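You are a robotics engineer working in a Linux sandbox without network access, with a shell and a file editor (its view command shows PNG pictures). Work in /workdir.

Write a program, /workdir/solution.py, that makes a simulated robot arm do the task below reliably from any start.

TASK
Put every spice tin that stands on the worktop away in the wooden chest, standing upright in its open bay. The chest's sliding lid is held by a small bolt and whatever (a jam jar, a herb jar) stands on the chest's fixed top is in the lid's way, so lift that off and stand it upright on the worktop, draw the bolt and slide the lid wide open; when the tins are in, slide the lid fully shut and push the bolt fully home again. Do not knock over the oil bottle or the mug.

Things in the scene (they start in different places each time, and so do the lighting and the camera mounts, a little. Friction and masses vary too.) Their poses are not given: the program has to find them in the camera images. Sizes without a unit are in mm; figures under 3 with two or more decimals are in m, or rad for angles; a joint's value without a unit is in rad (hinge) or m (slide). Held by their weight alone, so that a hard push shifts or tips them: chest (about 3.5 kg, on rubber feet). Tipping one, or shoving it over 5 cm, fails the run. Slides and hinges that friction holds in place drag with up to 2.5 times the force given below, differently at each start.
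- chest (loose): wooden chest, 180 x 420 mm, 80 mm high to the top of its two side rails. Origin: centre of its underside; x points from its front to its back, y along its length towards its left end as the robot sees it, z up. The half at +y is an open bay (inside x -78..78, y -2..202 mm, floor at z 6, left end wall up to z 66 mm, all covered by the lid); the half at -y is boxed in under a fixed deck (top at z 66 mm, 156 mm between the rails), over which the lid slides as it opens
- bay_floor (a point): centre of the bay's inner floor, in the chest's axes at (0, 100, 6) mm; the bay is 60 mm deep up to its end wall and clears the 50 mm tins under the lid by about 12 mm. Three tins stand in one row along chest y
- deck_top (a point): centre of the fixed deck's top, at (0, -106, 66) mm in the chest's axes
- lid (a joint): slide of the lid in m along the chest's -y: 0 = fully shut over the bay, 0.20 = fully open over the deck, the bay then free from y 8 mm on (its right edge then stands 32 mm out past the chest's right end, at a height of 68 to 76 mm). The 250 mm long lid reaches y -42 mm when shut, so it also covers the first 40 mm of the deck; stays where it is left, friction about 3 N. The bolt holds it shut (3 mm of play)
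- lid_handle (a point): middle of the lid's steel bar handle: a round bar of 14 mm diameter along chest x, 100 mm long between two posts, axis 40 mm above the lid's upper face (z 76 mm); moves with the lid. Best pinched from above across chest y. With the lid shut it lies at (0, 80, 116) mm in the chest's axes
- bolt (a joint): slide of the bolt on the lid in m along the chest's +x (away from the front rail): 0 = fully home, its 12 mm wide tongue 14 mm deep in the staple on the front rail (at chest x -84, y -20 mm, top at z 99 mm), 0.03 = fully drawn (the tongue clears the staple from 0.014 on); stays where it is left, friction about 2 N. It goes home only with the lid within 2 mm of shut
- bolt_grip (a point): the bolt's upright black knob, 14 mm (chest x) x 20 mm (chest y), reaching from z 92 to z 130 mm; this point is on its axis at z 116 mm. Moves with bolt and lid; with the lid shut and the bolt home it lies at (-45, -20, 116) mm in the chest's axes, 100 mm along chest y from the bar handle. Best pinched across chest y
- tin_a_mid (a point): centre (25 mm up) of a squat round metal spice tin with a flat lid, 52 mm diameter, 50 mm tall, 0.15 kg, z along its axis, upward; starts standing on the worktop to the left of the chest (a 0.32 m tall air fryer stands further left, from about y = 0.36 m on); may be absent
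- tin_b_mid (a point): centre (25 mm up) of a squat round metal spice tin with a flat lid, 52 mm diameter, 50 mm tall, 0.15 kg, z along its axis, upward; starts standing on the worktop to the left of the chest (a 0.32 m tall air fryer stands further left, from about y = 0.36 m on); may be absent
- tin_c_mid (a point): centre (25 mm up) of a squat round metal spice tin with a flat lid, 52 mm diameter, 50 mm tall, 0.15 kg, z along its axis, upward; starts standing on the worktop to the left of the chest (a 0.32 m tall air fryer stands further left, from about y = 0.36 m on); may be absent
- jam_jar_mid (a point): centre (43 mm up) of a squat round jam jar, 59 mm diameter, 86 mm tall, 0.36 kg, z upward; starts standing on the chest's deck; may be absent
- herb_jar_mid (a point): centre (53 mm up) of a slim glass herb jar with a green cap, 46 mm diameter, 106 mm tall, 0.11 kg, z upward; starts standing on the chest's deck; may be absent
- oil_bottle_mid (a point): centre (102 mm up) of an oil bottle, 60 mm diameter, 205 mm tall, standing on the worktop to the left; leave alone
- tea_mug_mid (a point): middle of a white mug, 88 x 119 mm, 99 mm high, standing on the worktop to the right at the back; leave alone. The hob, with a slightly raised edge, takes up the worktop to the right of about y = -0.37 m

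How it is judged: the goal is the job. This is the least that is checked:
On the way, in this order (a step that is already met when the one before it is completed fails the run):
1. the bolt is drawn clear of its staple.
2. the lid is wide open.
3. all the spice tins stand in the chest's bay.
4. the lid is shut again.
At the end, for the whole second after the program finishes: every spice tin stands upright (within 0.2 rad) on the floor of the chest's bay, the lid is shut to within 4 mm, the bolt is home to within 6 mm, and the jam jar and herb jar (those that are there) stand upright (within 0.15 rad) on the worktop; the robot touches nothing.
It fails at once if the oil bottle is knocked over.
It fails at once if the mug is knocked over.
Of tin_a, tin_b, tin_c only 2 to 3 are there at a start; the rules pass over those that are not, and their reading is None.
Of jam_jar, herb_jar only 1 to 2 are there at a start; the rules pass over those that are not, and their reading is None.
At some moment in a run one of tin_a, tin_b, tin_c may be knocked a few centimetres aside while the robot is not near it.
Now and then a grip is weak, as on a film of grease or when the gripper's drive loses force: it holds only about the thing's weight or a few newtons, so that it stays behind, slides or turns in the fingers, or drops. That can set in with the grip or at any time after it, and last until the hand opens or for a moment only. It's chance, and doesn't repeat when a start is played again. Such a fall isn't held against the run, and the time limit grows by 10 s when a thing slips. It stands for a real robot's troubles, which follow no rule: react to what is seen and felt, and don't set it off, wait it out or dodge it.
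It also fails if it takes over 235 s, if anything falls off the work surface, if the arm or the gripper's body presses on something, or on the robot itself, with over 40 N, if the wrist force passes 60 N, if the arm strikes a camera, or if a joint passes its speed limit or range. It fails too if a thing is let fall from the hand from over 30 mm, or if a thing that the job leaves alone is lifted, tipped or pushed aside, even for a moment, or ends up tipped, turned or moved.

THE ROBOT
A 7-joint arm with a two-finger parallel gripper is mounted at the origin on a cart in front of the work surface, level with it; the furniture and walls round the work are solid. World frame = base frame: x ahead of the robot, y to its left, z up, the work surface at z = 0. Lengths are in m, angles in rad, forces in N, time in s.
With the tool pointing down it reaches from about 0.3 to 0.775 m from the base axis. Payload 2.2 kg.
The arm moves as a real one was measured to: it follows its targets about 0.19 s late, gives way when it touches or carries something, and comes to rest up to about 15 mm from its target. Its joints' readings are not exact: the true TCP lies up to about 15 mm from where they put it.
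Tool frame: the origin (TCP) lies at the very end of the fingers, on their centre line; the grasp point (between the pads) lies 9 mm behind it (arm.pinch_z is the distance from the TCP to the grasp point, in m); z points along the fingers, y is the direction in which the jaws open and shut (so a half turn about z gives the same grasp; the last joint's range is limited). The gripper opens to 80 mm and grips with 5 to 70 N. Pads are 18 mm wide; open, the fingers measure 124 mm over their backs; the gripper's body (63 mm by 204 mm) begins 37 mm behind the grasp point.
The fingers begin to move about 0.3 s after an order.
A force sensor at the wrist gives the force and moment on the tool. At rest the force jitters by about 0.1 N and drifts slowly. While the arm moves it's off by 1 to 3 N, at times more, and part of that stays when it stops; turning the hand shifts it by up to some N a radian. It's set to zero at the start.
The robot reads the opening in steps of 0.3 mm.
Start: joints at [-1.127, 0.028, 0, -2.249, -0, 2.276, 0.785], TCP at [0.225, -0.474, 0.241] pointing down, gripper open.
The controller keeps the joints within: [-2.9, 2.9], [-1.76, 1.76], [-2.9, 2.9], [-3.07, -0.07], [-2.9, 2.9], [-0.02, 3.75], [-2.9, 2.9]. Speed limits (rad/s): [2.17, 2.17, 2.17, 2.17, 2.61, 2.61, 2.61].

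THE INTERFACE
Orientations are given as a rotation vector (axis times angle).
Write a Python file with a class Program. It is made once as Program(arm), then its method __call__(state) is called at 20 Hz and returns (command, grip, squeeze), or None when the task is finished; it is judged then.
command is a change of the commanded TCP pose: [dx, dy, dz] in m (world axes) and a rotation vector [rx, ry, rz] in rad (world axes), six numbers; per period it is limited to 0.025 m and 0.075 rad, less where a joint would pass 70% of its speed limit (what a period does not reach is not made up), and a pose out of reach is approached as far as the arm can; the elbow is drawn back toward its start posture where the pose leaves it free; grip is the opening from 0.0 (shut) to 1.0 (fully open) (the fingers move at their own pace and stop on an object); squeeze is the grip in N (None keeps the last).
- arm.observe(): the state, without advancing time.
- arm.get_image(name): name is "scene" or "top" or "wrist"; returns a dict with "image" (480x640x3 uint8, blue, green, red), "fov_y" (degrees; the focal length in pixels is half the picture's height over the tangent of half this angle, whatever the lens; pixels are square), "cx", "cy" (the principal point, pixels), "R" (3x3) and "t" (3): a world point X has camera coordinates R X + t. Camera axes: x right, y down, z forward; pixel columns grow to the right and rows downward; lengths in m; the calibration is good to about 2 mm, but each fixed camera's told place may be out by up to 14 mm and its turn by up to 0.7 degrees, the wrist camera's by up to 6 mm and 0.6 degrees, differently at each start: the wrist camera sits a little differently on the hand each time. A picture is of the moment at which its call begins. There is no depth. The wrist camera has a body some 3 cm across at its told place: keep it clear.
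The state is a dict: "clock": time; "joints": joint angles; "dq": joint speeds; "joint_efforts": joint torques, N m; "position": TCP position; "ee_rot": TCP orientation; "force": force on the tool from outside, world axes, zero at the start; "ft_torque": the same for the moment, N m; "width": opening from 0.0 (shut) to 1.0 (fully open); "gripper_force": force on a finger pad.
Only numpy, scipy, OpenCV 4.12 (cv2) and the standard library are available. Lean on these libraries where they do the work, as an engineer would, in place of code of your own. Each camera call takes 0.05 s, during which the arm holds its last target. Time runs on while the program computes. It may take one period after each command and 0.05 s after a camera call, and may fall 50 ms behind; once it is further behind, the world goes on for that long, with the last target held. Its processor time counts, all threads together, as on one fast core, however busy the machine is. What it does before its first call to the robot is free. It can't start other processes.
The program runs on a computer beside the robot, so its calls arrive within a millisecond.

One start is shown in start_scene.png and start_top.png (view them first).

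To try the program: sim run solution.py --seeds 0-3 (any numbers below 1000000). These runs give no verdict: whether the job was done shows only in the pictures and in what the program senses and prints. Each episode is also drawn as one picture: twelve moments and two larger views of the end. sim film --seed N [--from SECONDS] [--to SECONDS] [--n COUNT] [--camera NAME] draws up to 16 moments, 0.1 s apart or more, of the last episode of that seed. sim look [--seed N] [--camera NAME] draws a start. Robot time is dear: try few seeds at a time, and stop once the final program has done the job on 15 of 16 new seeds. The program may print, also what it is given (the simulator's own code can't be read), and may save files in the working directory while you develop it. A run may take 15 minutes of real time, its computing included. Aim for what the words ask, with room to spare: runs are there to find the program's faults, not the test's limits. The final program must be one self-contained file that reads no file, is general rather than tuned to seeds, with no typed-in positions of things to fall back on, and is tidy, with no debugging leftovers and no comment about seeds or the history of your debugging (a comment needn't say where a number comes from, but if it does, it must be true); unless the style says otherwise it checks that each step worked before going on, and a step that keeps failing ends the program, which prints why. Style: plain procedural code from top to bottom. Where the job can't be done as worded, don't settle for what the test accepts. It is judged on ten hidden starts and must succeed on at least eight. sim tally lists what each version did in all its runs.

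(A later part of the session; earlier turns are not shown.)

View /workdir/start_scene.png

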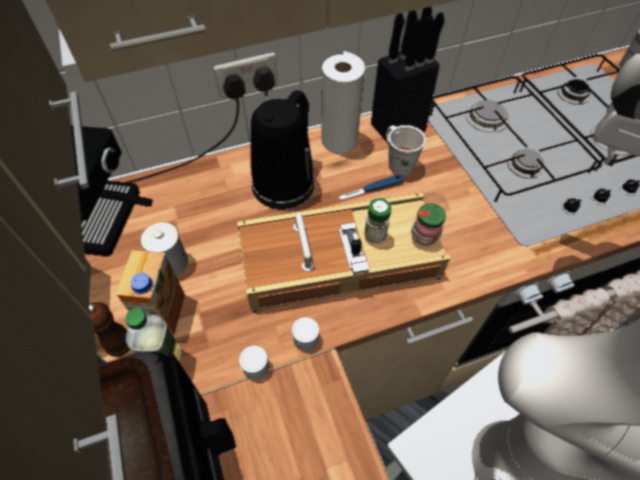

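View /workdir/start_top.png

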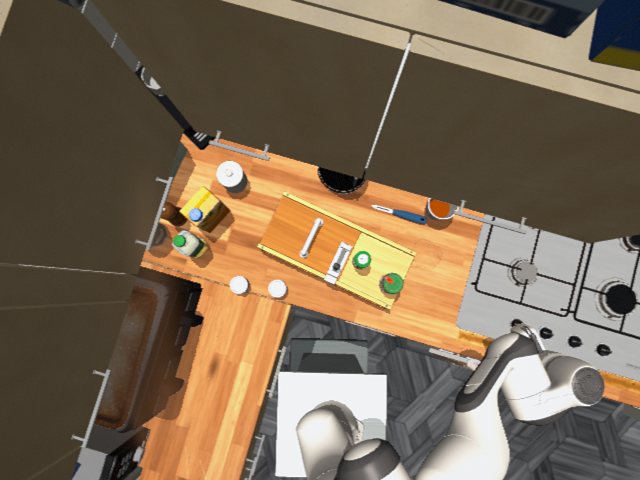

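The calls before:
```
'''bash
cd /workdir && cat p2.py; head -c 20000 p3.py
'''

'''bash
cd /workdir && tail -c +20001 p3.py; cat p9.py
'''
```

```text


# ---------------------------------------------------------------- moving the arm

LAG_PERIODS = 4
GAIN_P, GAIN_I = 0.4, 2.5
TRIM_LIMIT = np.array([0.12] * 3 + [0.6] * 3)
TRAVEL_SPEED, TURN_SPEED = 0.22, 0.7
BUMP_FORCE, SQUEEZE = 20.0, 40.0
# Modified Denavit-Hartenberg table of the arm, down to the TCP: length, offset, twist.
LINKS = [(0, 0.333, 0), (0, 0, -np.pi / 2), (0, 0.316, np.pi / 2), (0.0825, 0, np.pi / 2),
         (-0.0825, 0.384, -np.pi / 2), (0, 0, np.pi / 2), (0.088, 0, np.pi / 2), (0, 0.2192, 0)]
JOINT_LOW = np.array([-2.9, -1.76, -2.9, -3.07, -2.9, -0.02, -2.9])
JOINT_HIGH = np.array([2.9, 1.76, 2.9, -0.07, 2.9, 3.75, 2.9])


class Upset(Exception):
    """Something went wrong that another try may put right."""


# The jaws always open level; the hand leans by `tilt` towards the side that its camera is on.
Pose = namedtuple("Pose", "position yaw tilt")


def attitude(pose):
    return Rotation.from_euler("xyz", [np.pi, pose.tilt, pose.yaw])


def shifted(pose, shift):
    return pose._replace(position=pose.position + shift)


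def raised_to(pose, z):
    return pose._replace(position=at_height(pose.position, z))


def blend(start, goal, share):
    return Pose(*(a + share * (b - a) for a, b in zip(start, goal)))


def link_frames(joints):
    frames = [np.eye(4)]
    for (length, offset, twist), angle in zip(LINKS, [*joints, -np.pi / 4]):
        c, s, ct, st = np.cos(angle), np.sin(angle), np.cos(twist), np.sin(twist)
        frames.append(frames[-1] @ [[c, -s, 0, length], [s * ct, c * ct, -st, -offset * st],
                                    [s * st, c * st, ct, offset * ct], [0, 0, 0, 1]])
    return frames


def wrist_place(pose):
    """Where the wrist is in this pose with the elbow up; None if a joint comes near its limit."""
    wanted = np.c_[attitude(pose).as_matrix(), pose.position]
    swing = bearing(pose.position)
    fit = least_squares(lambda q: (link_frames(np.insert(q, 2, 0))[-1][:3] - wanted).ravel(),
                        [swing, 0.3, -2.4, 0, 2.7, np.pi / 4 + swing - pose.yaw],
                        method="lm", xtol=1e-4, max_nfev=120)
    joints = np.insert(fit.x, 2, 0)
    if fit.cost > 1e-6 or np.any((joints < JOINT_LOW + 0.14) | (joints > JOINT_HIGH - 0.14)):
        return None
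    return link_frames(joints)[5][:3, 3]


def make_rig(arm):
    """All that the steps share: the last state, the wanted pose and what is known of the scene."""
    state = arm.observe()
    _, tilt, yaw = Rotation.from_rotvec(state["ee_rot"]).as_euler("xyz")
    pose = Pose(state["position"], yaw, tilt)
    return SimpleNamespace(arm=arm, state=state, pose=pose, sent=(pose.position, attitude(pose)),
                           trail=deque([pose], LAG_PERIODS), trim=np.zeros(6), error=np.zeros(6),
                           opening=OPENING, load=None, from_tall=None, hemmed_in=np.zeros(3))


def tick(rig, servo=True):
    """One period towards the wanted pose.  The servo trims away the joints' friction and sag, and
    any part of a command that the controller has dropped."""
    if servo:
        due = rig.trail[0]
        rig.error = np.r_[due.position - rig.state["position"],
                          (attitude(due) * Rotation.from_rotvec(-rig.state["ee_rot"])).as_rotvec()]
        # Along a fast motion the error is mostly lag, which must not be trimmed.
        velocity = (rig.pose.position - due.position) / (LAG_PERIODS * PERIOD)
        lag = velocity * (velocity @ rig.error[:3]) / (velocity @ velocity + 0.04 ** 2)
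        change = GAIN_I * PERIOD * (rig.error - np.r_[lag, 0, 0, 0])
        rig.trim = np.clip(rig.trim + change, -TRIM_LIMIT, TRIM_LIMIT)
    rig.trail.append(rig.pose)
    lead = rig.trim + GAIN_P * rig.error
    shift = rig.pose.position + lead[:3] - rig.sent[0]
    spin = (Rotation.from_rotvec(lead[3:]) * attitude(rig.pose) * rig.sent[1].inv()).as_rotvec()
    shift /= max(1, np.linalg.norm(shift) / 0.024)
    spin /= max(1, np.linalg.norm(spin) / 0.072)
    rig.sent = rig.sent[0] + shift, Rotation.from_rotvec(spin) * rig.sent[1]
    yield np.r_[shift, spin], rig.opening / OPENING, SQUEEZE
    if rig.load and gap(rig) < 1.4 * rig.load.kind.radius:
        name, rig.load = rig.load.kind.name, None
        raise Upset(f"the {name} slipped out of the fingers")


def gap(rig):
    return rig.state["width"] * OPENING


def pause(rig, seconds):
    for _ in range(round(seconds / PERIOD)):
        yield from tick(rig, servo=False)


def halt(rig, trim):
    """Stop pressing: stay where the hand is, with the trim that it had before the contact."""
    rig.pose = rig.pose._replace(position=rig.state["position"])
    rig.trim, rig.error = trim, np.zeros(6)
    rig.trail.extend([rig.pose] * LAG_PERIODS)


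def move(rig, goal, speed=TRAVEL_SPEED, within=None, bump=BUMP_FORCE):
    """A smooth straight move; with `within`, wait until the hand is that near its goal."""
    start, trim, force, pressed = rig.pose, rig.trim, rig.state["force"], 0
    length = np.linalg.norm(goal.position - start.position)
    swing = bearing(goal.position) - bearing(start.position)
    twist = max(abs(goal.yaw - start.yaw), 0.85 * abs(goal.yaw - start.yaw - swing))
    angle = np.hypot(twist, 2.5 * (goal.tilt - start.tilt))
    count = int(max(length / speed, 3.6 * np.sqrt(length), angle / TURN_SPEED) / PERIOD) + 1
    for k in range(1, count + (30 if within else 1)):
        phase = min(k / count, 1)
        share = phase ** 3 * (10 - 15 * phase + 6 * phase ** 2)
        rig.pose = blend(start, goal, share)
        yield from tick(rig)
        over = min(np.linalg.norm(rig.state["force"] - f) for f in (force, 0)) > bump
        pressed = pressed + 1 if over else 0
        if pressed > 1:
            halt(rig, trim)
            raise Upset("the hand bumped into something")
        if k > count + 2 and np.linalg.norm(goal.position - rig.state["position"]) < within:
            break


def set_fingers(rig, opening):
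    """Order an opening and wait until the fingers have reached it or have stopped on something."""
    rig.opening = opening
    gaps = []
    while len(gaps) < 40 and abs(gap(rig) - opening) > 0.001:
        yield from tick(rig, servo=False)
        gaps.append(gap(rig))
        if len(gaps) > 11 and abs(gaps[-1] - gaps[-4]) < 0.0004:
            break


def lower_to_touch(rig, lowest, speed=0.018, touch=4.0):
    """Go down until the upward force has grown by `touch`."""
    forces, least, trim = deque([rig.state["force"][2]] * 3, 3), np.inf, rig.trim
    while rig.pose.position[2] > lowest:
        rig.pose = shifted(rig.pose, -speed * PERIOD * UP)
        yield from tick(rig)
        forces.append(rig.state["force"][2])
        least = min(least, np.median(forces))
        if np.median(forces) - least > touch:
            break
    halt(rig, np.r_[rig.trim[:2], trim[2], rig.trim[3:]])


def push_to_stop(rig, direction, distance, most_drag, rest, lean):
    """Drive what is held along its slide until the end stop is felt, yielding sideways.

    `rest` is the sensor's reading out of contact and `lean` a sideways force to keep up.
    Tells whether it came up against a stop.
    """
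    start, trim, drags, speed, ordered = rig.state["position"], rig.trim, [0.0], 0.0, 0.0
    while ordered < distance + 0.025:
        speed = min(speed + 0.25 * PERIOD, 0.11, 0.016 + 1.8 * max(distance - 0.008 - ordered, 0))
        ordered += speed * PERIOD
        force = rig.state["force"] - rest + lean
        drag = -force @ direction
        sideways = force + drag * direction
        give = 0.002 * unit(sideways) * max(np.linalg.norm(sideways) - 2, 0)
        rig.pose = shifted(rig.pose, (speed * direction + give) * PERIOD)
        left = distance - (rig.state["position"] - start) @ direction
        if 0.005 < left < distance - 0.002:
            drags.append(drag)
        usual = min(np.median(drags), most_drag) if len(drags) > 5 else most_drag
        stopped = drag > (usual + 4 if left < 0.005 else most_drag + 9)
        if stopped or left < -0.006:
            break
        yield from tick(rig)
    halt(rig, trim)
    return stopped


# ---------------------------------------------------------------- looking

def wrist_view(rig):
    yield from pause(rig, 0.1)
    return remounted(make_view(rig.arm.get_image("wrist")), rig.mount)


def aligned(rig, view):
    """A view of the top camera, shifted to agree with the wrist camera about the chest."""
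    return remounted(view, np.r_[view.R @ (rig.chest_from_top - rig.chest)[:3], 0])


def top_view(rig, clear_y):
    """Look with the top camera, once the arm is out of the way above this chest y."""
    aside = from_chest(rig.chest, (-0.03, clear_y, 0))
    if apart(rig.pose.position, aside) > 0.05:
        yaw = np.clip(rig.pose.yaw, across_chest(rig, aside).yaw, rig.chest[YAW])
        yield from go_above(rig, Pose(aside, yaw, 0.0), max(rig.pose.position[2], HOVER_Z))
    return aligned(rig, make_view(rig.arm.get_image("top")))


def look_at_chest(rig, loose=None, reach=0.012):
    for widen in (1, 2, 3):
        view = yield from wrist_view(rig)
        chest, match = fit_chest(view, rig.chest, min(reach * widen, 0.048), loose)
        print("  chest", round(rig.state["clock"],1), chest * 1e3, round(match, 2))#DBG
        if match > 0.35:
            chest[[PITCH, ROLL]] = 0
            chest[[LID, BOLT]] = np.clip(chest[[LID, BOLT]], 0, (LID_TRAVEL, BOLT_TRAVEL))
            rig.chest = chest
            return
    raise Failure("the wrist camera cannot make out the chest")


def examine(rig, guess, reach=0.03):
    """Measure a thing that should be standing below the hand, but may have fallen over."""
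    view = yield from wrist_view(rig)
    fits = [fit_thing(view, [guess], reach)]
    if fits[0][1] < 0.8:
        fits.append(fit_fallen(view, guess, reach + 0.01))
    thing, match = max(fits, key=lambda fit: fit[1])
    print("  ", thing.kind.name, round(rig.state["clock"],1), (thing.middle - guess.middle) * 1e3, to_chest(rig.chest, thing.middle) * 1e3, thing.axis, [round(float(f[1]), 2) for f in fits])#DBG
    if match < 0.45:
        raise Upset(f"the {guess.kind.name} is not to be seen where it should be")
    return thing


# ---------------------------------------------------------------- finding room

LOW_HOVER_Z, HOVER_Z, JAR_HOVER_Z = 0.135, 0.175, 0.225
HEADROOM_REACH = 0.57  # farther out on the right, the wrist must stay below the wall cupboards
HOB_Y = -0.37
BAY_MIDDLE, BAY_HALF = np.array([0.0, 0.105]), np.array([0.078, 0.097])
SLOTS_Y = np.array([0.166, 0.106, 0.046])
MOST_TWIST = 1.95


def on_chest(rig, point):
    return box_distance(to_chest(rig.chest, point), 0, CHEST_HALF) < 0


def in_bay(rig, point):
    inside = box_distance(to_chest(rig.chest, point), BAY_MIDDLE, BAY_HALF) < -0.012
    return inside and rig.chest[LID] > LID_TRAVEL / 2


def standing_at(rig, kind, point):
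    """A thing upright on whichever surface there is at this point."""
    local = to_chest(rig.chest, point)
    surface = 0.0
    if in_bay(rig, point):
        surface = FLOOR_Z
    elif on_chest(rig, point):
        surface = LID_Z if local[1] > -0.042 - rig.chest[LID] else DECK_Z
    return Thing(kind, from_chest(rig.chest, at_height(local, surface + kind.height / 2)), UP)


def across_chest(rig, point):
    """The jaws opening from the chest's front to its back, as nearly as the last joint allows."""
    least = bearing(point) - MOST_TWIST
    return Pose(point, max(rig.chest[YAW] - np.pi / 2, least), 0.0)


def map_worktop(rig, view, tins):
    """Note where the worktop is, and the distances from the hob and from tall things."""
    grid = level_grid(REACH_X, REACH_Y, 0.0)
    at_tins = np.any([apart(grid, tin.middle) < TIN.radius + 0.018 for tin in tins], axis=0)
    wood = cv2.medianBlur((sample(view.wood, project(view, grid)) > 0.5).astype(np.uint8), 3) > 0
    rig.worktop = wood | at_tins
    tall = (find_clutter(view, 0.04)[0] | find_clutter(view, 0.12)[1]) & ~at_tins
    tall &= (grid[..., 1] > 0.29) | (to_chest(rig.chest, grid)[..., 0] > 0.17)
    rig.from_tall = (distance_transform_edt(~tall) - distance_transform_edt(tall)) * CELL
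    rig.from_hob = distance_transform_edt(wood | (grid[..., 1] > HOB_Y + 0.02)) * CELL - CELL


def worktop_room(rig, things):
    """Points of the worktop, in world and chest axes, and the free distance around each."""
    grid = level_grid(REACH_X, REACH_Y, rig.chest[2] - RAIL_Z)
    local = to_chest(rig.chest, grid)
    room = [distance_transform_edt(rig.worktop) * CELL, apart(grid, np.zeros(2)) - 0.31,
            box_distance(local, (0, -LID_OVERHANG / 2), CHEST_HALF + (0, LID_OVERHANG / 2))]
    room += [apart(grid, thing.middle) - thing.kind.radius for thing in things]
    return grid, local, np.min(room, axis=0)


def read_map(plan, points):
    cells = [(points[..., 0] - REACH_X[0]) / CELL, (points[..., 1] - REACH_Y[0]) / CELL]
    return map_coordinates(plan, cells, order=1, mode="nearest")


def room_around(rig, points, things):
    """The distance of each point from the nearest solid thing."""
    local, lid = to_chest(rig.chest, points), rig.chest[LID]
    walls = box_distance(local, 0, CHEST_HALF)
    if lid > LID_TRAVEL / 2:
        walls = np.maximum(walls, -box_distance(local, BAY_MIDDLE, BAY_HALF))
    solids = [(walls, RAIL_Z),
              (box_distance(local, (-0.084, -0.020), (0.008, 0.016)), 0.099),  # staple
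              (box_distance(local, (0, HANDLE[1] - lid), (0.058, 0.008)), 0.123),
              (box_distance(local, (-0.015, KNOB[1] - lid), (0.060, 0.016)), 0.130),
              (read_map(rig.from_hob, points), 0.055), (read_map(rig.from_tall, points), 0.32)]
    solids += [(apart(points, middle) - kind.radius,
                to_chest(rig.chest, middle)[2] + kind.height / 2) for kind, middle, _ in things]
    z = local[..., 2]
    return np.min([z] + [np.maximum(beside, z - top) for beside, top in solids], axis=0)


def hand_points(poses, opening=OPENING):
    """Points on the fingers, the hand's body, the camera and the wrist, for each of the poses."""
    tips, backs = opening / 2 + np.array([0, 0.015]), opening / 2 + np.array([0.022])
    parts = [level_grid((-0.009, 0.009), np.r_[tips, -tips], 0),
             level_grid((-0.011, 0.011), np.r_[backs, -backs], -0.03)]
    parts += [level_grid((-0.032, 0, 0.032), np.linspace(-0.102, 0.102, 18), z)
              for z in (-0.046, -0.11)]
    parts += [level_grid((0.063, 0.097), (-0.007, 0.027), z) for z in (-0.075, -0.109)]
    parts += [np.array([turn(angle) @ (0.05, 0, z) for angle in np.arange(0, 2 * np.pi, 0.5)])
              for z in (-0.13, -0.2, -0.28)]
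    hand = np.vstack([part.reshape(-1, 3) for part in parts])
    return np.array([attitude(pose).apply(hand) + pose.position for pose in poses])


def best_pose(rig, options, things, opening, ample=0.018):
    """Of (pose, cost) options, the reachable one with most room less cost: (merit, room, pose)."""
    room = room_around(rig, hand_points([pose for pose, _ in options], opening), things).min(axis=1)
    merit = np.minimum(room, ample) + 5 * np.minimum(room - 0.003, 0) - [cost for _, cost in options]
    for k in np.argsort(-merit)[:150]:
        wrist = wrist_place(options[k][0])
        if wrist is not None and room_around(rig, wrist[None], things)[0] > 0.09:
            return merit[k], room[k], options[k][0]
    return -np.inf, -np.inf, None


def yaws_at(rig, point, step, tilt=0.0):
    """Yaws to try, each with a small cost for turning to it.  Leaning eases the last joint."""
    twists = step * np.arange(round(-0.5 / step) if tilt > 0 else 0, round(3.6 / step))
    return zip(across_chest(rig, point).yaw + twists, 0.003 * abs(twists))


def plan_grasp(rig, thing, others):
    """The best grasp across the thing's axis.  The hand leans only if room is short, or to pick
    up a fallen thing in such a way that leaning the other way stands it up."""
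    kind, middle, axis = thing
    if upright(thing):
        pinch = middle + (kind.height / 2 - kind.grip_depth + rig.arm.pinch_z) * UP
        tilts = (0, 0.2, 0.35, 0.5, 0.65, 0.8, -0.3, -0.55, -0.8) if kind is TIN else (0,)
        choices = [(yaw, tilt, cost + (0.015 + 0.008 * abs(tilt) if tilt else 0))
                   for tilt in tilts for yaw, cost in yaws_at(rig, middle, 0.08, tilt)]
    else:
        pinch = middle + (0.012 * UP if in_bay(rig, middle) else 0.006 * axis)
        choices = [(np.arctan2(axis[1], axis[0]) + half_turns * np.pi, lean * (-1) ** half_turns,
                    0.006 * (0.8 - lean) + 0.004 * (half_turns % 2) + (0 if lean else 0.012))
                   for half_turns in (-1, 0, 1, 2) for lean in (0, 0.3, 0.55, 0.8)]
    # A slightly shallower grip lets the hand's body pass over the chest's rails.
    poses = [(Pose(pinch + higher * UP, yaw, tilt), cost + 0.6 * higher)
             for yaw, tilt, cost in choices for higher in (0, 0.005)]
    return best_pose(rig, [(shifted(pose, attitude(pose).apply(rig.arm.pinch_z * UP)), cost)
                           for pose, cost in poses], others, kind.opening)


def pose_to_put(load, spot, yaw, tilt):
    """The pose with this yaw and tilt in which the thing held just touches the spot."""
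    pose = Pose(spot, yaw, tilt)
    middle, axis = attitude(pose).apply([load.middle, load.axis])
    height = abs(axis[2]) * load.kind.height / 2 + np.hypot(*axis[:2]) * load.kind.radius
    return shifted(pose, height * UP - middle)


def plan_jar_place(rig, load, others):
    """A roomy place beside the deck, clear of the lid; the first of two jars goes to the back."""
    grid, local, room = worktop_room(rig, others)
    usable = (local[..., 0] < 0.02) & (local[..., 1] < -CHEST_HALF[1]) & (grid[..., 1] > HOB_Y)
    usable &= apart(grid, np.zeros(2)) < HEADROOM_REACH
    for other in others:
        if not on_chest(rig, other.middle):
            usable &= apart(grid, other.middle) > 0.13
    backwards = 0.5 if any(on_chest(rig, other.middle) for other in others) else 0.05
    merit = np.where(usable & (room > load.kind.radius + 0.01), room + backwards * local[..., 0], -1)
    spots = peaks(merit, grid, -1, 1.0)
    if not spots:
        return plan_open_place(rig, load, others)
    return pose_to_put(load, spots[0], across_chest(rig, spots[0]).yaw, 0.0)


def plan_bay_place(rig, load, others):
    """The next free place in the row, or one off the row if a dropped tin is in the way."""
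    options = []
    for local in level_grid(np.arange(-4, 5) * 0.011, np.linspace(0.046, 0.166, 9), FLOOR_Z):
        for point, spot in zip(local, from_chest(rig.chest, local)):
            if all(apart(other.middle, spot) > 2 * TIN.radius + 0.003 for other in others):
                off_row = np.hypot(point[0], abs(point[1] - SLOTS_Y).min())
                options += [(pose_to_put(load, spot, yaw, 0.0),
                             0.3 * cost + 0.05 * off_row - 0.003 * point[1])
                            for yaw, cost in yaws_at(rig, spot, 0.3)]
    _, room, pose = best_pose(rig, options, others, TIN.opening, ample=0.003)
    if room < 0:
        raise Failure("there is no room left in the bay")
    return pose


def plan_open_place(rig, load, others):
    """A roomy place on the worktop nearby, where the thing held is stood up if that can be done."""
    grid, local, room = worktop_room(rig, others)
    room = np.minimum(room, rig.from_tall - 0.07)
    usable = (room > load.kind.radius + 0.012) & (local[..., 0] < 0.03) & (grid[..., 1] < 0.28)
    merit = np.minimum(room, 0.08) - 0.1 * apart(grid, load.grasp.position)
    spots = peaks(np.where(usable, merit, -1), grid, -1, 0.04)[:3]
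    # Let go short of upright by less than it takes to topple, a thing settles on its base.
    tilt = np.arctan2(-load.axis[0], -load.axis[2])
    slack = 0.55 * np.arctan2(2 * load.kind.radius, load.kind.height)
    if abs(tilt - load.grasp.tilt) < 1:
        tilts = [(load.grasp.tilt, 0)]
    else:
        tilts = [(tilt - np.sign(tilt) * share * slack, 0.004 * share) for share in (0, 0.5, 1)]
        tilts = [option for option in tilts if abs(option[0]) < 1.15] + [(load.grasp.tilt, 0.02)]
    options = [(pose_to_put(load, spot, yaw, tilt), turning + leaning + 0.002 * rank)
               for rank, spot in enumerate(spots) for tilt, leaning in tilts
               for yaw, turning in yaws_at(rig, spot, 0.25, tilt)]
    # What has to stay lying for now is laid with its top to the right, where the hand can lean.
    tops = [attitude(pose).apply(load.axis) for pose, _ in options]
    options = [(pose, cost + (0.03 * (1 + top[1]) if top[2] < 0.5 else 0))
               for (pose, cost), top in zip(options, tops)]
    _, room, pose = best_pose(rig, options, others, load.kind.opening) if options else (0, -1, None)
    if room < 0:
        raise Failure(f"there is no room for the {load.kind.name} on the worktop")
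    return pose


def travel(rig, goal, speed, within):
    """A move above the chest.  If turning on the way would swing the hand towards tall things, it
    turns over the bay instead."""
    if rig.from_tall is not None:
        way = [blend(rig.pose, goal, share) for share in np.linspace(0, 1, 15)]
        room = read_map(rig.from_tall, hand_points(way)).min(axis=1)
        on_left = min(rig.pose.position[1], goal.position[1]) > -0.2
        if on_left and room.min() < min(room[0], room[-1], 0.025) - 0.004:
            clear = at_height(from_chest(rig.chest, (-0.04, 0.14, 0)), goal.position[2])
            yield from move(rig, rig.pose._replace(position=clear), speed)
            yield from move(rig, goal._replace(position=clear))
    yield from move(rig, goal, speed, within)


def with_headroom(pose):
    """None if the hand may rise freely here, or else the nearest place where it may."""
    reach = np.hypot(*pose.position[:2])
    if pose.position[1] > 0 or reach < HEADROOM_REACH + 0.01:
        return None
    return pose._replace(position=at_height(pose.position * HEADROOM_REACH / reach, LOW_HOVER_Z))


def rise(rig, z):
    nearer = with_headroom(rig.pose)
    if nearer and z > LOW_HOVER_Z:
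        yield from rise(rig, LOW_HOVER_Z)
        yield from move(rig, nearer)
    if rig.pose.position[2] < z - 0.003:
        yield from move(rig, raised_to(rig.pose, z))


def go_above(rig, pose, z):
    yield from rise(rig, z - 0.02)
    nearer = with_headroom(pose)
    if nearer and z > LOW_HOVER_Z:
        yield from travel(rig, raised_to(nearer, z), TRAVEL_SPEED, None)
        yield from move(rig, nearer)
        z = LOW_HOVER_Z
    yield from travel(rig, raised_to(pose, z), TRAVEL_SPEED, 0.006)


# ---------------------------------------------------------------- handling tins and jars

# A thing in the hand: its middle and axis in the tool's axes, and the pose it is picked up in.
Load = namedtuple("Load", "kind middle axis grasp")


def as_held(thing, grasp):
    to_tool = attitude(grasp).inv()
    return Load(thing.kind, *to_tool.apply([thing.middle - grasp.position, thing.axis]), grasp)


def transfer(rig, thing, others, plan_place):
    """Pick up a thing that has been examined and put it down; gives where it should now stand."""
    _, room, grasp = plan_grasp(rig, thing, others)
    if room < -0.008:
        rig.hemmed_in = thing.middle
        raise Upset(f"there is no room for the hand around the {thing.kind.name}")
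    if grasp.tilt or not upright(thing):
        plan_place = plan_open_place
    load = as_held(thing, grasp)
    place = plan_place(rig, load, others)
    print("   plan", round(room * 1e3), round(grasp.yaw, 2), grasp.tilt, "->", to_chest(rig.chest, place.position) * 1e3, round(place.yaw, 2), round(place.tilt, 2))#DBG
    yield from grip(rig, thing, grasp)
    yield from carry(rig, place)
    yield from let_go(rig, thing.kind.opening)
    if not upright(thing):
        # Travelling with the hand leaning far over would pass the wrist's singularity.
        yield from move(rig, rig.pose._replace(tilt=0.0))
    mark = load.middle + load.axis * (thing.kind.height - thing.kind.mark_height) / 2
    return standing_at(rig, thing.kind, place.position + attitude(place).apply(mark))


def grip(rig, thing, grasp):
    """Come down on a thing, with a last look from close by, and close the fingers on it."""
    if np.hypot(grasp.yaw - rig.pose.yaw, grasp.tilt - rig.pose.tilt) > 0.2:
        yield from go_above(rig, grasp, rig.pose.position[2])
    yield from move(rig, shifted(grasp, (thing.kind.grip_depth + 0.02 if upright(thing) else 0.06)
                                 * UP), within=0.003, bump=10)
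    seen, match = fit_thing((yield from wrist_view(rig)), [thing], 0.01)
    if match < 0.4:
        raise Upset(f"the {thing.kind.name} has moved")
    grasp = shifted(grasp, seen.middle - thing.middle)
    yield from move(rig, grasp, speed=0.04, within=0.0015, bump=10)
    yield from set_fingers(rig, 0.0)
    print("   grip", round(rig.state["clock"],1), (seen.middle - thing.middle) * 1e3, round(match, 2), (rig.state["position"] - grasp.position) * 1e3, round(gap(rig) * 1e3,1), round(rig.state["gripper_force"]))#DBG
    if abs(gap(rig) - 2 * thing.kind.radius) > 0.008:
        raise Upset(f"the fingers missed the {thing.kind.name}")
    rig.load = as_held(seen, grasp)


def carry(rig, place):
    """Carry what is held low over the rails and lower it until it is felt to stand."""
    kind = rig.load.kind
    if apart(place.position, rig.pose.position) > 0.01 or place.tilt != rig.pose.tilt:
        standing = attitude(rig.pose).apply(rig.load.axis)[2] > 0.5
        hanging = kind.height - kind.grip_depth if standing else kind.radius
        z = max(rig.chest[2] + 0.02 + hanging, rig.pose.position[2] + 0.015)
        for command in move(rig, raised_to(rig.pose, z), speed=0.07):
            yield command
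            if rig.state["gripper_force"] < SQUEEZE / 2:
                raise Upset(f"the grip on the {kind.name} went weak")
        yield from travel(rig, raised_to(place, z), 0.12,
                          0.003 if in_bay(rig, place.position) else 0.008)
    if rig.pose.position[2] > place.position[2] + 0.01:
        yield from move(rig, shifted(place, 0.01 * UP), speed=0.06, bump=10)
    yield from lower_to_touch(rig, place.position[2] - 0.015)
    print("   down", round(rig.state["clock"],1), (rig.state["position"] - place.position) * 1e3, round(gap(rig) * 1e3,1))#DBG


def let_go(rig, opening):
    rig.load = None
    yield from set_fingers(rig, opening)
    yield from move(rig, shifted(rig.pose, 0.03 * UP), speed=0.04)
    yield from rise(rig, HOVER_Z)


def back_off(rig, upset):
    """After a mishap: put back whatever is still held, and withdraw upwards."""
    print(f"At {rig.state['clock']:.0f} s {upset}; trying again.")
    try:
        if rig.load:
            yield from carry(rig, rig.load.grasp)
    except Upset:
        if rig.load:
            rig.load = None
```

```text
       yield from lower_to_touch(rig, 0.01)
    yield from let_go(rig, min(gap(rig) + 0.014, OPENING))


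def jars_on_deck(rig, view):
    """The jars, the outer one first, so that the way off the deck is clear for each."""
    caps = find_caps(view, rig.chest[2] - RAIL_Z + DECK_Z + (JAM.height + HERB.height) / 2)
    jars = [standing_at(rig, HERB if labelled else JAM, cap)
            for cap, labelled in caps if on_chest(rig, cap)]
    return sorted(jars, key=lambda jar: to_chest(rig.chest, jar.middle)[1])


def find_jar_again(rig, kind, others):
    """After a mishap: the green cap nearest to it that is not another jar's."""
    lost_at = rig.pose.position
    yield from rise(rig, JAR_HOVER_Z)
    view = yield from top_view(rig, 0.17)
    caps = [cap for cap, _ in find_caps(view, DECK_Z + kind.height) if on_chest(rig, cap)]
    caps += [cap for cap, _ in find_caps(view, 0.06) if all(apart(cap, c) > 0.03 for c in caps)]
    caps = [cap for cap in caps if apart(cap, lost_at) < 0.3
            and all(apart(cap, other.middle) > 0.03 for other in others)]
    if not caps:
        raise Failure(f"the {kind.name} is lost from sight")
    return standing_at(rig, kind, min(caps, key=lambda cap: apart(cap, lost_at)))


def tins_in(rig, view):
    """The tins in a view from the top, leaving out the bolt, the hand and the far clutter."""
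    tops = [top for top in find_tins(view) if top[1] < 0.385 and np.hypot(*top[:2]) < 0.7]
    return [standing_at(rig, TIN, top) for top in tops if to_chest(rig.chest, top)[1] > 0]


# ---------------------------------------------------------------- the steps of the job

TRIES = 5


def get_bearings(rig):
    """Calibrate the wrist camera, find the chest, and map the worktop; gives the jars and tins."""
    rig.mount, match = fit_mount(make_view(rig.arm.get_image("wrist")), rig.state)
    if match < 0.5:
        raise Failure("the wrist camera cannot make out the finger pads")
    view = make_view(rig.arm.get_image("top"))
    rig.chest = rig.chest_from_top = find_chest(view)
    deck = from_chest(rig.chest, (-0.015, -0.13, DECK_Z))
    yield from go_above(rig, across_chest(rig, deck), JAR_HOVER_Z + 0.02)
    yield from look_at_chest(rig, reach=0.036)
    view = aligned(rig, view)
    jars, tins = jars_on_deck(rig, view), tins_in(rig, view)
    if not (1 <= len(jars) <= 2 and 2 <= len(tins) <= 3):
        raise Failure(f"{len(jars)} jars and {len(tins)} tins are seen, which cannot be right")
    map_worktop(rig, view, tins)
    return jars, tins


def move_jar(rig, jar, others):
    """Stand a jar on the worktop, clear of the lid; gives it as it is seen there."""
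    for _ in range(TRIES):
        try:
            rig.opening = jar.kind.opening
            yield from go_above(rig, across_chest(rig, jar.middle),
                                JAR_HOVER_Z if on_chest(rig, jar.middle) else rig.pose.position[2])
            jar = yield from examine(rig, jar)
            from_lid = box_distance(to_chest(rig.chest, jar.middle), 0,
                                    (0.078, CHEST_HALF[1] + LID_OVERHANG)) - jar.kind.radius
            if upright(jar) and from_lid > 0.005:
                return jar
            jar = yield from transfer(rig, jar, others, plan_jar_place)
        except Upset as upset:
            yield from back_off(rig, upset)
            jar = yield from find_jar_again(rig, jar.kind, others)
    raise Failure(f"the {jar.kind.name} could not be stood on the worktop")


def work_slide(rig, joint, goal, tolerance):
    """Move the lid or the bolt to one end of its travel and feel and see that it is there."""
    name, point, size, axis, most_drag = {LID: ("lid", HANDLE, 0.014, (0, -1, 0), 7.5),
                                          BOLT: ("bolt", KNOB, 0.020, (1, 0, 0), 5.0)}[joint]

    def grasp():
        slid = np.array([rig.chest[BOLT] if joint == BOLT else 0, -rig.chest[LID], 0])
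        return Pose(from_chest(rig.chest, point + slid) - rig.arm.pinch_z * UP, rig.chest[YAW], 0.0)

    rig.opening = opening = size + 0.03
    yield from go_above(rig, grasp(), HOVER_Z)
    yield from look_at_chest(rig, joint)
    for _ in range(TRIES):
        try:
            axes, way = chest_axes(rig.chest), goal - rig.chest[joint]
            yield from move(rig, shifted(grasp(), 0.036 * UP))
            yield from move(rig, grasp(), speed=0.04, within=0.0015, bump=10)
            rest = rig.state["force"]
            yield from set_fingers(rig, 0.0)
            if abs(gap(rig) - size) > 0.005:
                raise Upset(f"the fingers missed the {name}")
            start = rig.state["position"]
            rig.pose = rig.pose._replace(position=start)
            # The bolt finds its staple only while the lid is kept against its stop.
            lean = axes[:, 1] * (3.0 if joint == BOLT else 0.0)
            direction = axes @ axis * (1 if goal else -1)
            stopped = yield from push_to_stop(rig, direction, abs(way), most_drag, rest, lean)
            print("  ", name, round(way * 1e3,1), (rig.state["position"] - start) @ axes * 1e3, (rig.state["force"] - rest) @ axes)#DBG
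            rig.chest[joint] += (rig.state["position"] - start) @ axes @ axis
        except Upset as upset:
            stopped = False
            yield from back_off(rig, upset)
        yield from set_fingers(rig, opening)
        yield from move(rig, raised_to(rig.pose, HOVER_Z), within=0.006)
        yield from look_at_chest(rig, joint)
        short = abs(rig.chest[joint] - goal)
        if stopped and short < tolerance:
            return
        print(f"At {rig.state['clock']:.0f} s the {name} may not be at its stop "
              f"({short * 1000:.0f} mm off by eye); trying again.")
    raise Failure(f"the {name} will not go all the way")


def stow_tins(rig, count):
    """Put the tins in the bay, roomiest first, until all have been seen standing in it."""
    stowed = []
    for attempt in range(2 * count + TRIES):
        tins = tins_in(rig, (yield from top_view(rig, -0.13)))
        print("  tins", round(rig.state["clock"],1), [to_chest(rig.chest, t.middle)[:2] * 1e3 for t in tins])#DBG
        stowed = [s for s in stowed if any(apart(tin.middle, s.middle) <= 0.025 for tin in tins)]
        loose = [tin for tin in tins if all(apart(tin.middle, s.middle) > 0.025 for s in stowed)]
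        if not loose:
            raise Failure("a tin is lost from sight")
        rig.opening = TIN.opening
        if attempt == 0:
            middle = from_chest(rig.chest, (*BAY_MIDDLE, 0))
            yield from go_above(rig, across_chest(rig, middle), HOVER_Z)
            yield from look_at_chest(rig)
        try:
            yield from stow_next(rig, loose, stowed)
        except Upset as upset:
            if box_distance(to_chest(rig.chest, rig.pose.position), 0, CHEST_HALF) < 0.02:
                stowed.clear()
            yield from back_off(rig, upset)
        if len(stowed) == count:
            return
    raise Failure("the tins could not all be put in the bay")


def stow_next(rig, loose, stowed):
    """Check any unchecked tins in the bay, move one tin, and add those that stand well to `stowed`."""
    def besides(tin):
        return [other for other in loose + stowed if apart(other.middle, tin.middle) > 0.025]

    def check(tin):
        yield from go_above(rig, across_chest(rig, tin.middle), HOVER_Z)
        yield from look_at_chest(rig)
        seen = yield from examine(rig, tin, 0.015)
        if upright(seen):
            stowed.append(seen)
        return seen

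    for tin in loose:
        if in_bay(rig, tin.middle):
            tin = yield from check(tin)
            if not upright(tin):
                yield from transfer(rig, tin, besides(tin), plan_open_place)
                return
    plans = [(*plan_grasp(rig, tin, besides(tin)), tin)
             for tin in loose if not in_bay(rig, tin.middle)]
    if plans:
        # A tin found hemmed in waits until its neighbours have gone.
        plans = [plan for plan in plans if apart(plan[3].middle, rig.hemmed_in) > 0.025] or plans
        _, _, grasp, tin = max(plans, key=lambda plan: plan[0])
        if grasp is None:
            raise Failure("a tin is out of reach")
        yield from go_above(rig, grasp, max(LOW_HOVER_Z, grasp.position[2] + 0.08))
        seen = yield from examine(rig, tin)
        # What the top camera had wrong about this tin, it has wrong about its neighbours too.
        error = np.clip(seen.middle - tin.middle, -0.01, 0.01)
        others = [other if in_bay(rig, other.middle) else other._replace(middle=other.middle + error)
                  for other in besides(tin)]
        tin = yield from transfer(rig, seen, others, plan_bay_place)
        if in_bay(rig, tin.middle):
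            yield from check(tin)


def do_job(rig):
    jars, tins = yield from get_bearings(rig)
    for k, jar in enumerate(jars):
        jars[k] = yield from move_jar(rig, jar, jars[:k] + jars[k + 1:])
    yield from work_slide(rig, BOLT, BOLT_TRAVEL, 0.008)
    yield from work_slide(rig, LID, LID_TRAVEL, 0.004)
    yield from stow_tins(rig, len(tins))
    yield from work_slide(rig, LID, 0.0, 0.002)
    yield from work_slide(rig, BOLT, 0.0, 0.003)
    print(f"The tins are in the chest, which is shut and bolted ({rig.state['clock']:.0f} s).")


class Program:
    def __init__(self, arm):
        self.rig = make_rig(arm)
        self.steps = do_job(self.rig)

    def __call__(self, state):
        self.rig.state = state
        try:
            return next(self.steps, None)
        except (Failure, Upset) as reason:
            print(f"Giving up at {state['clock']:.0f} s: {reason}")
            return None
```

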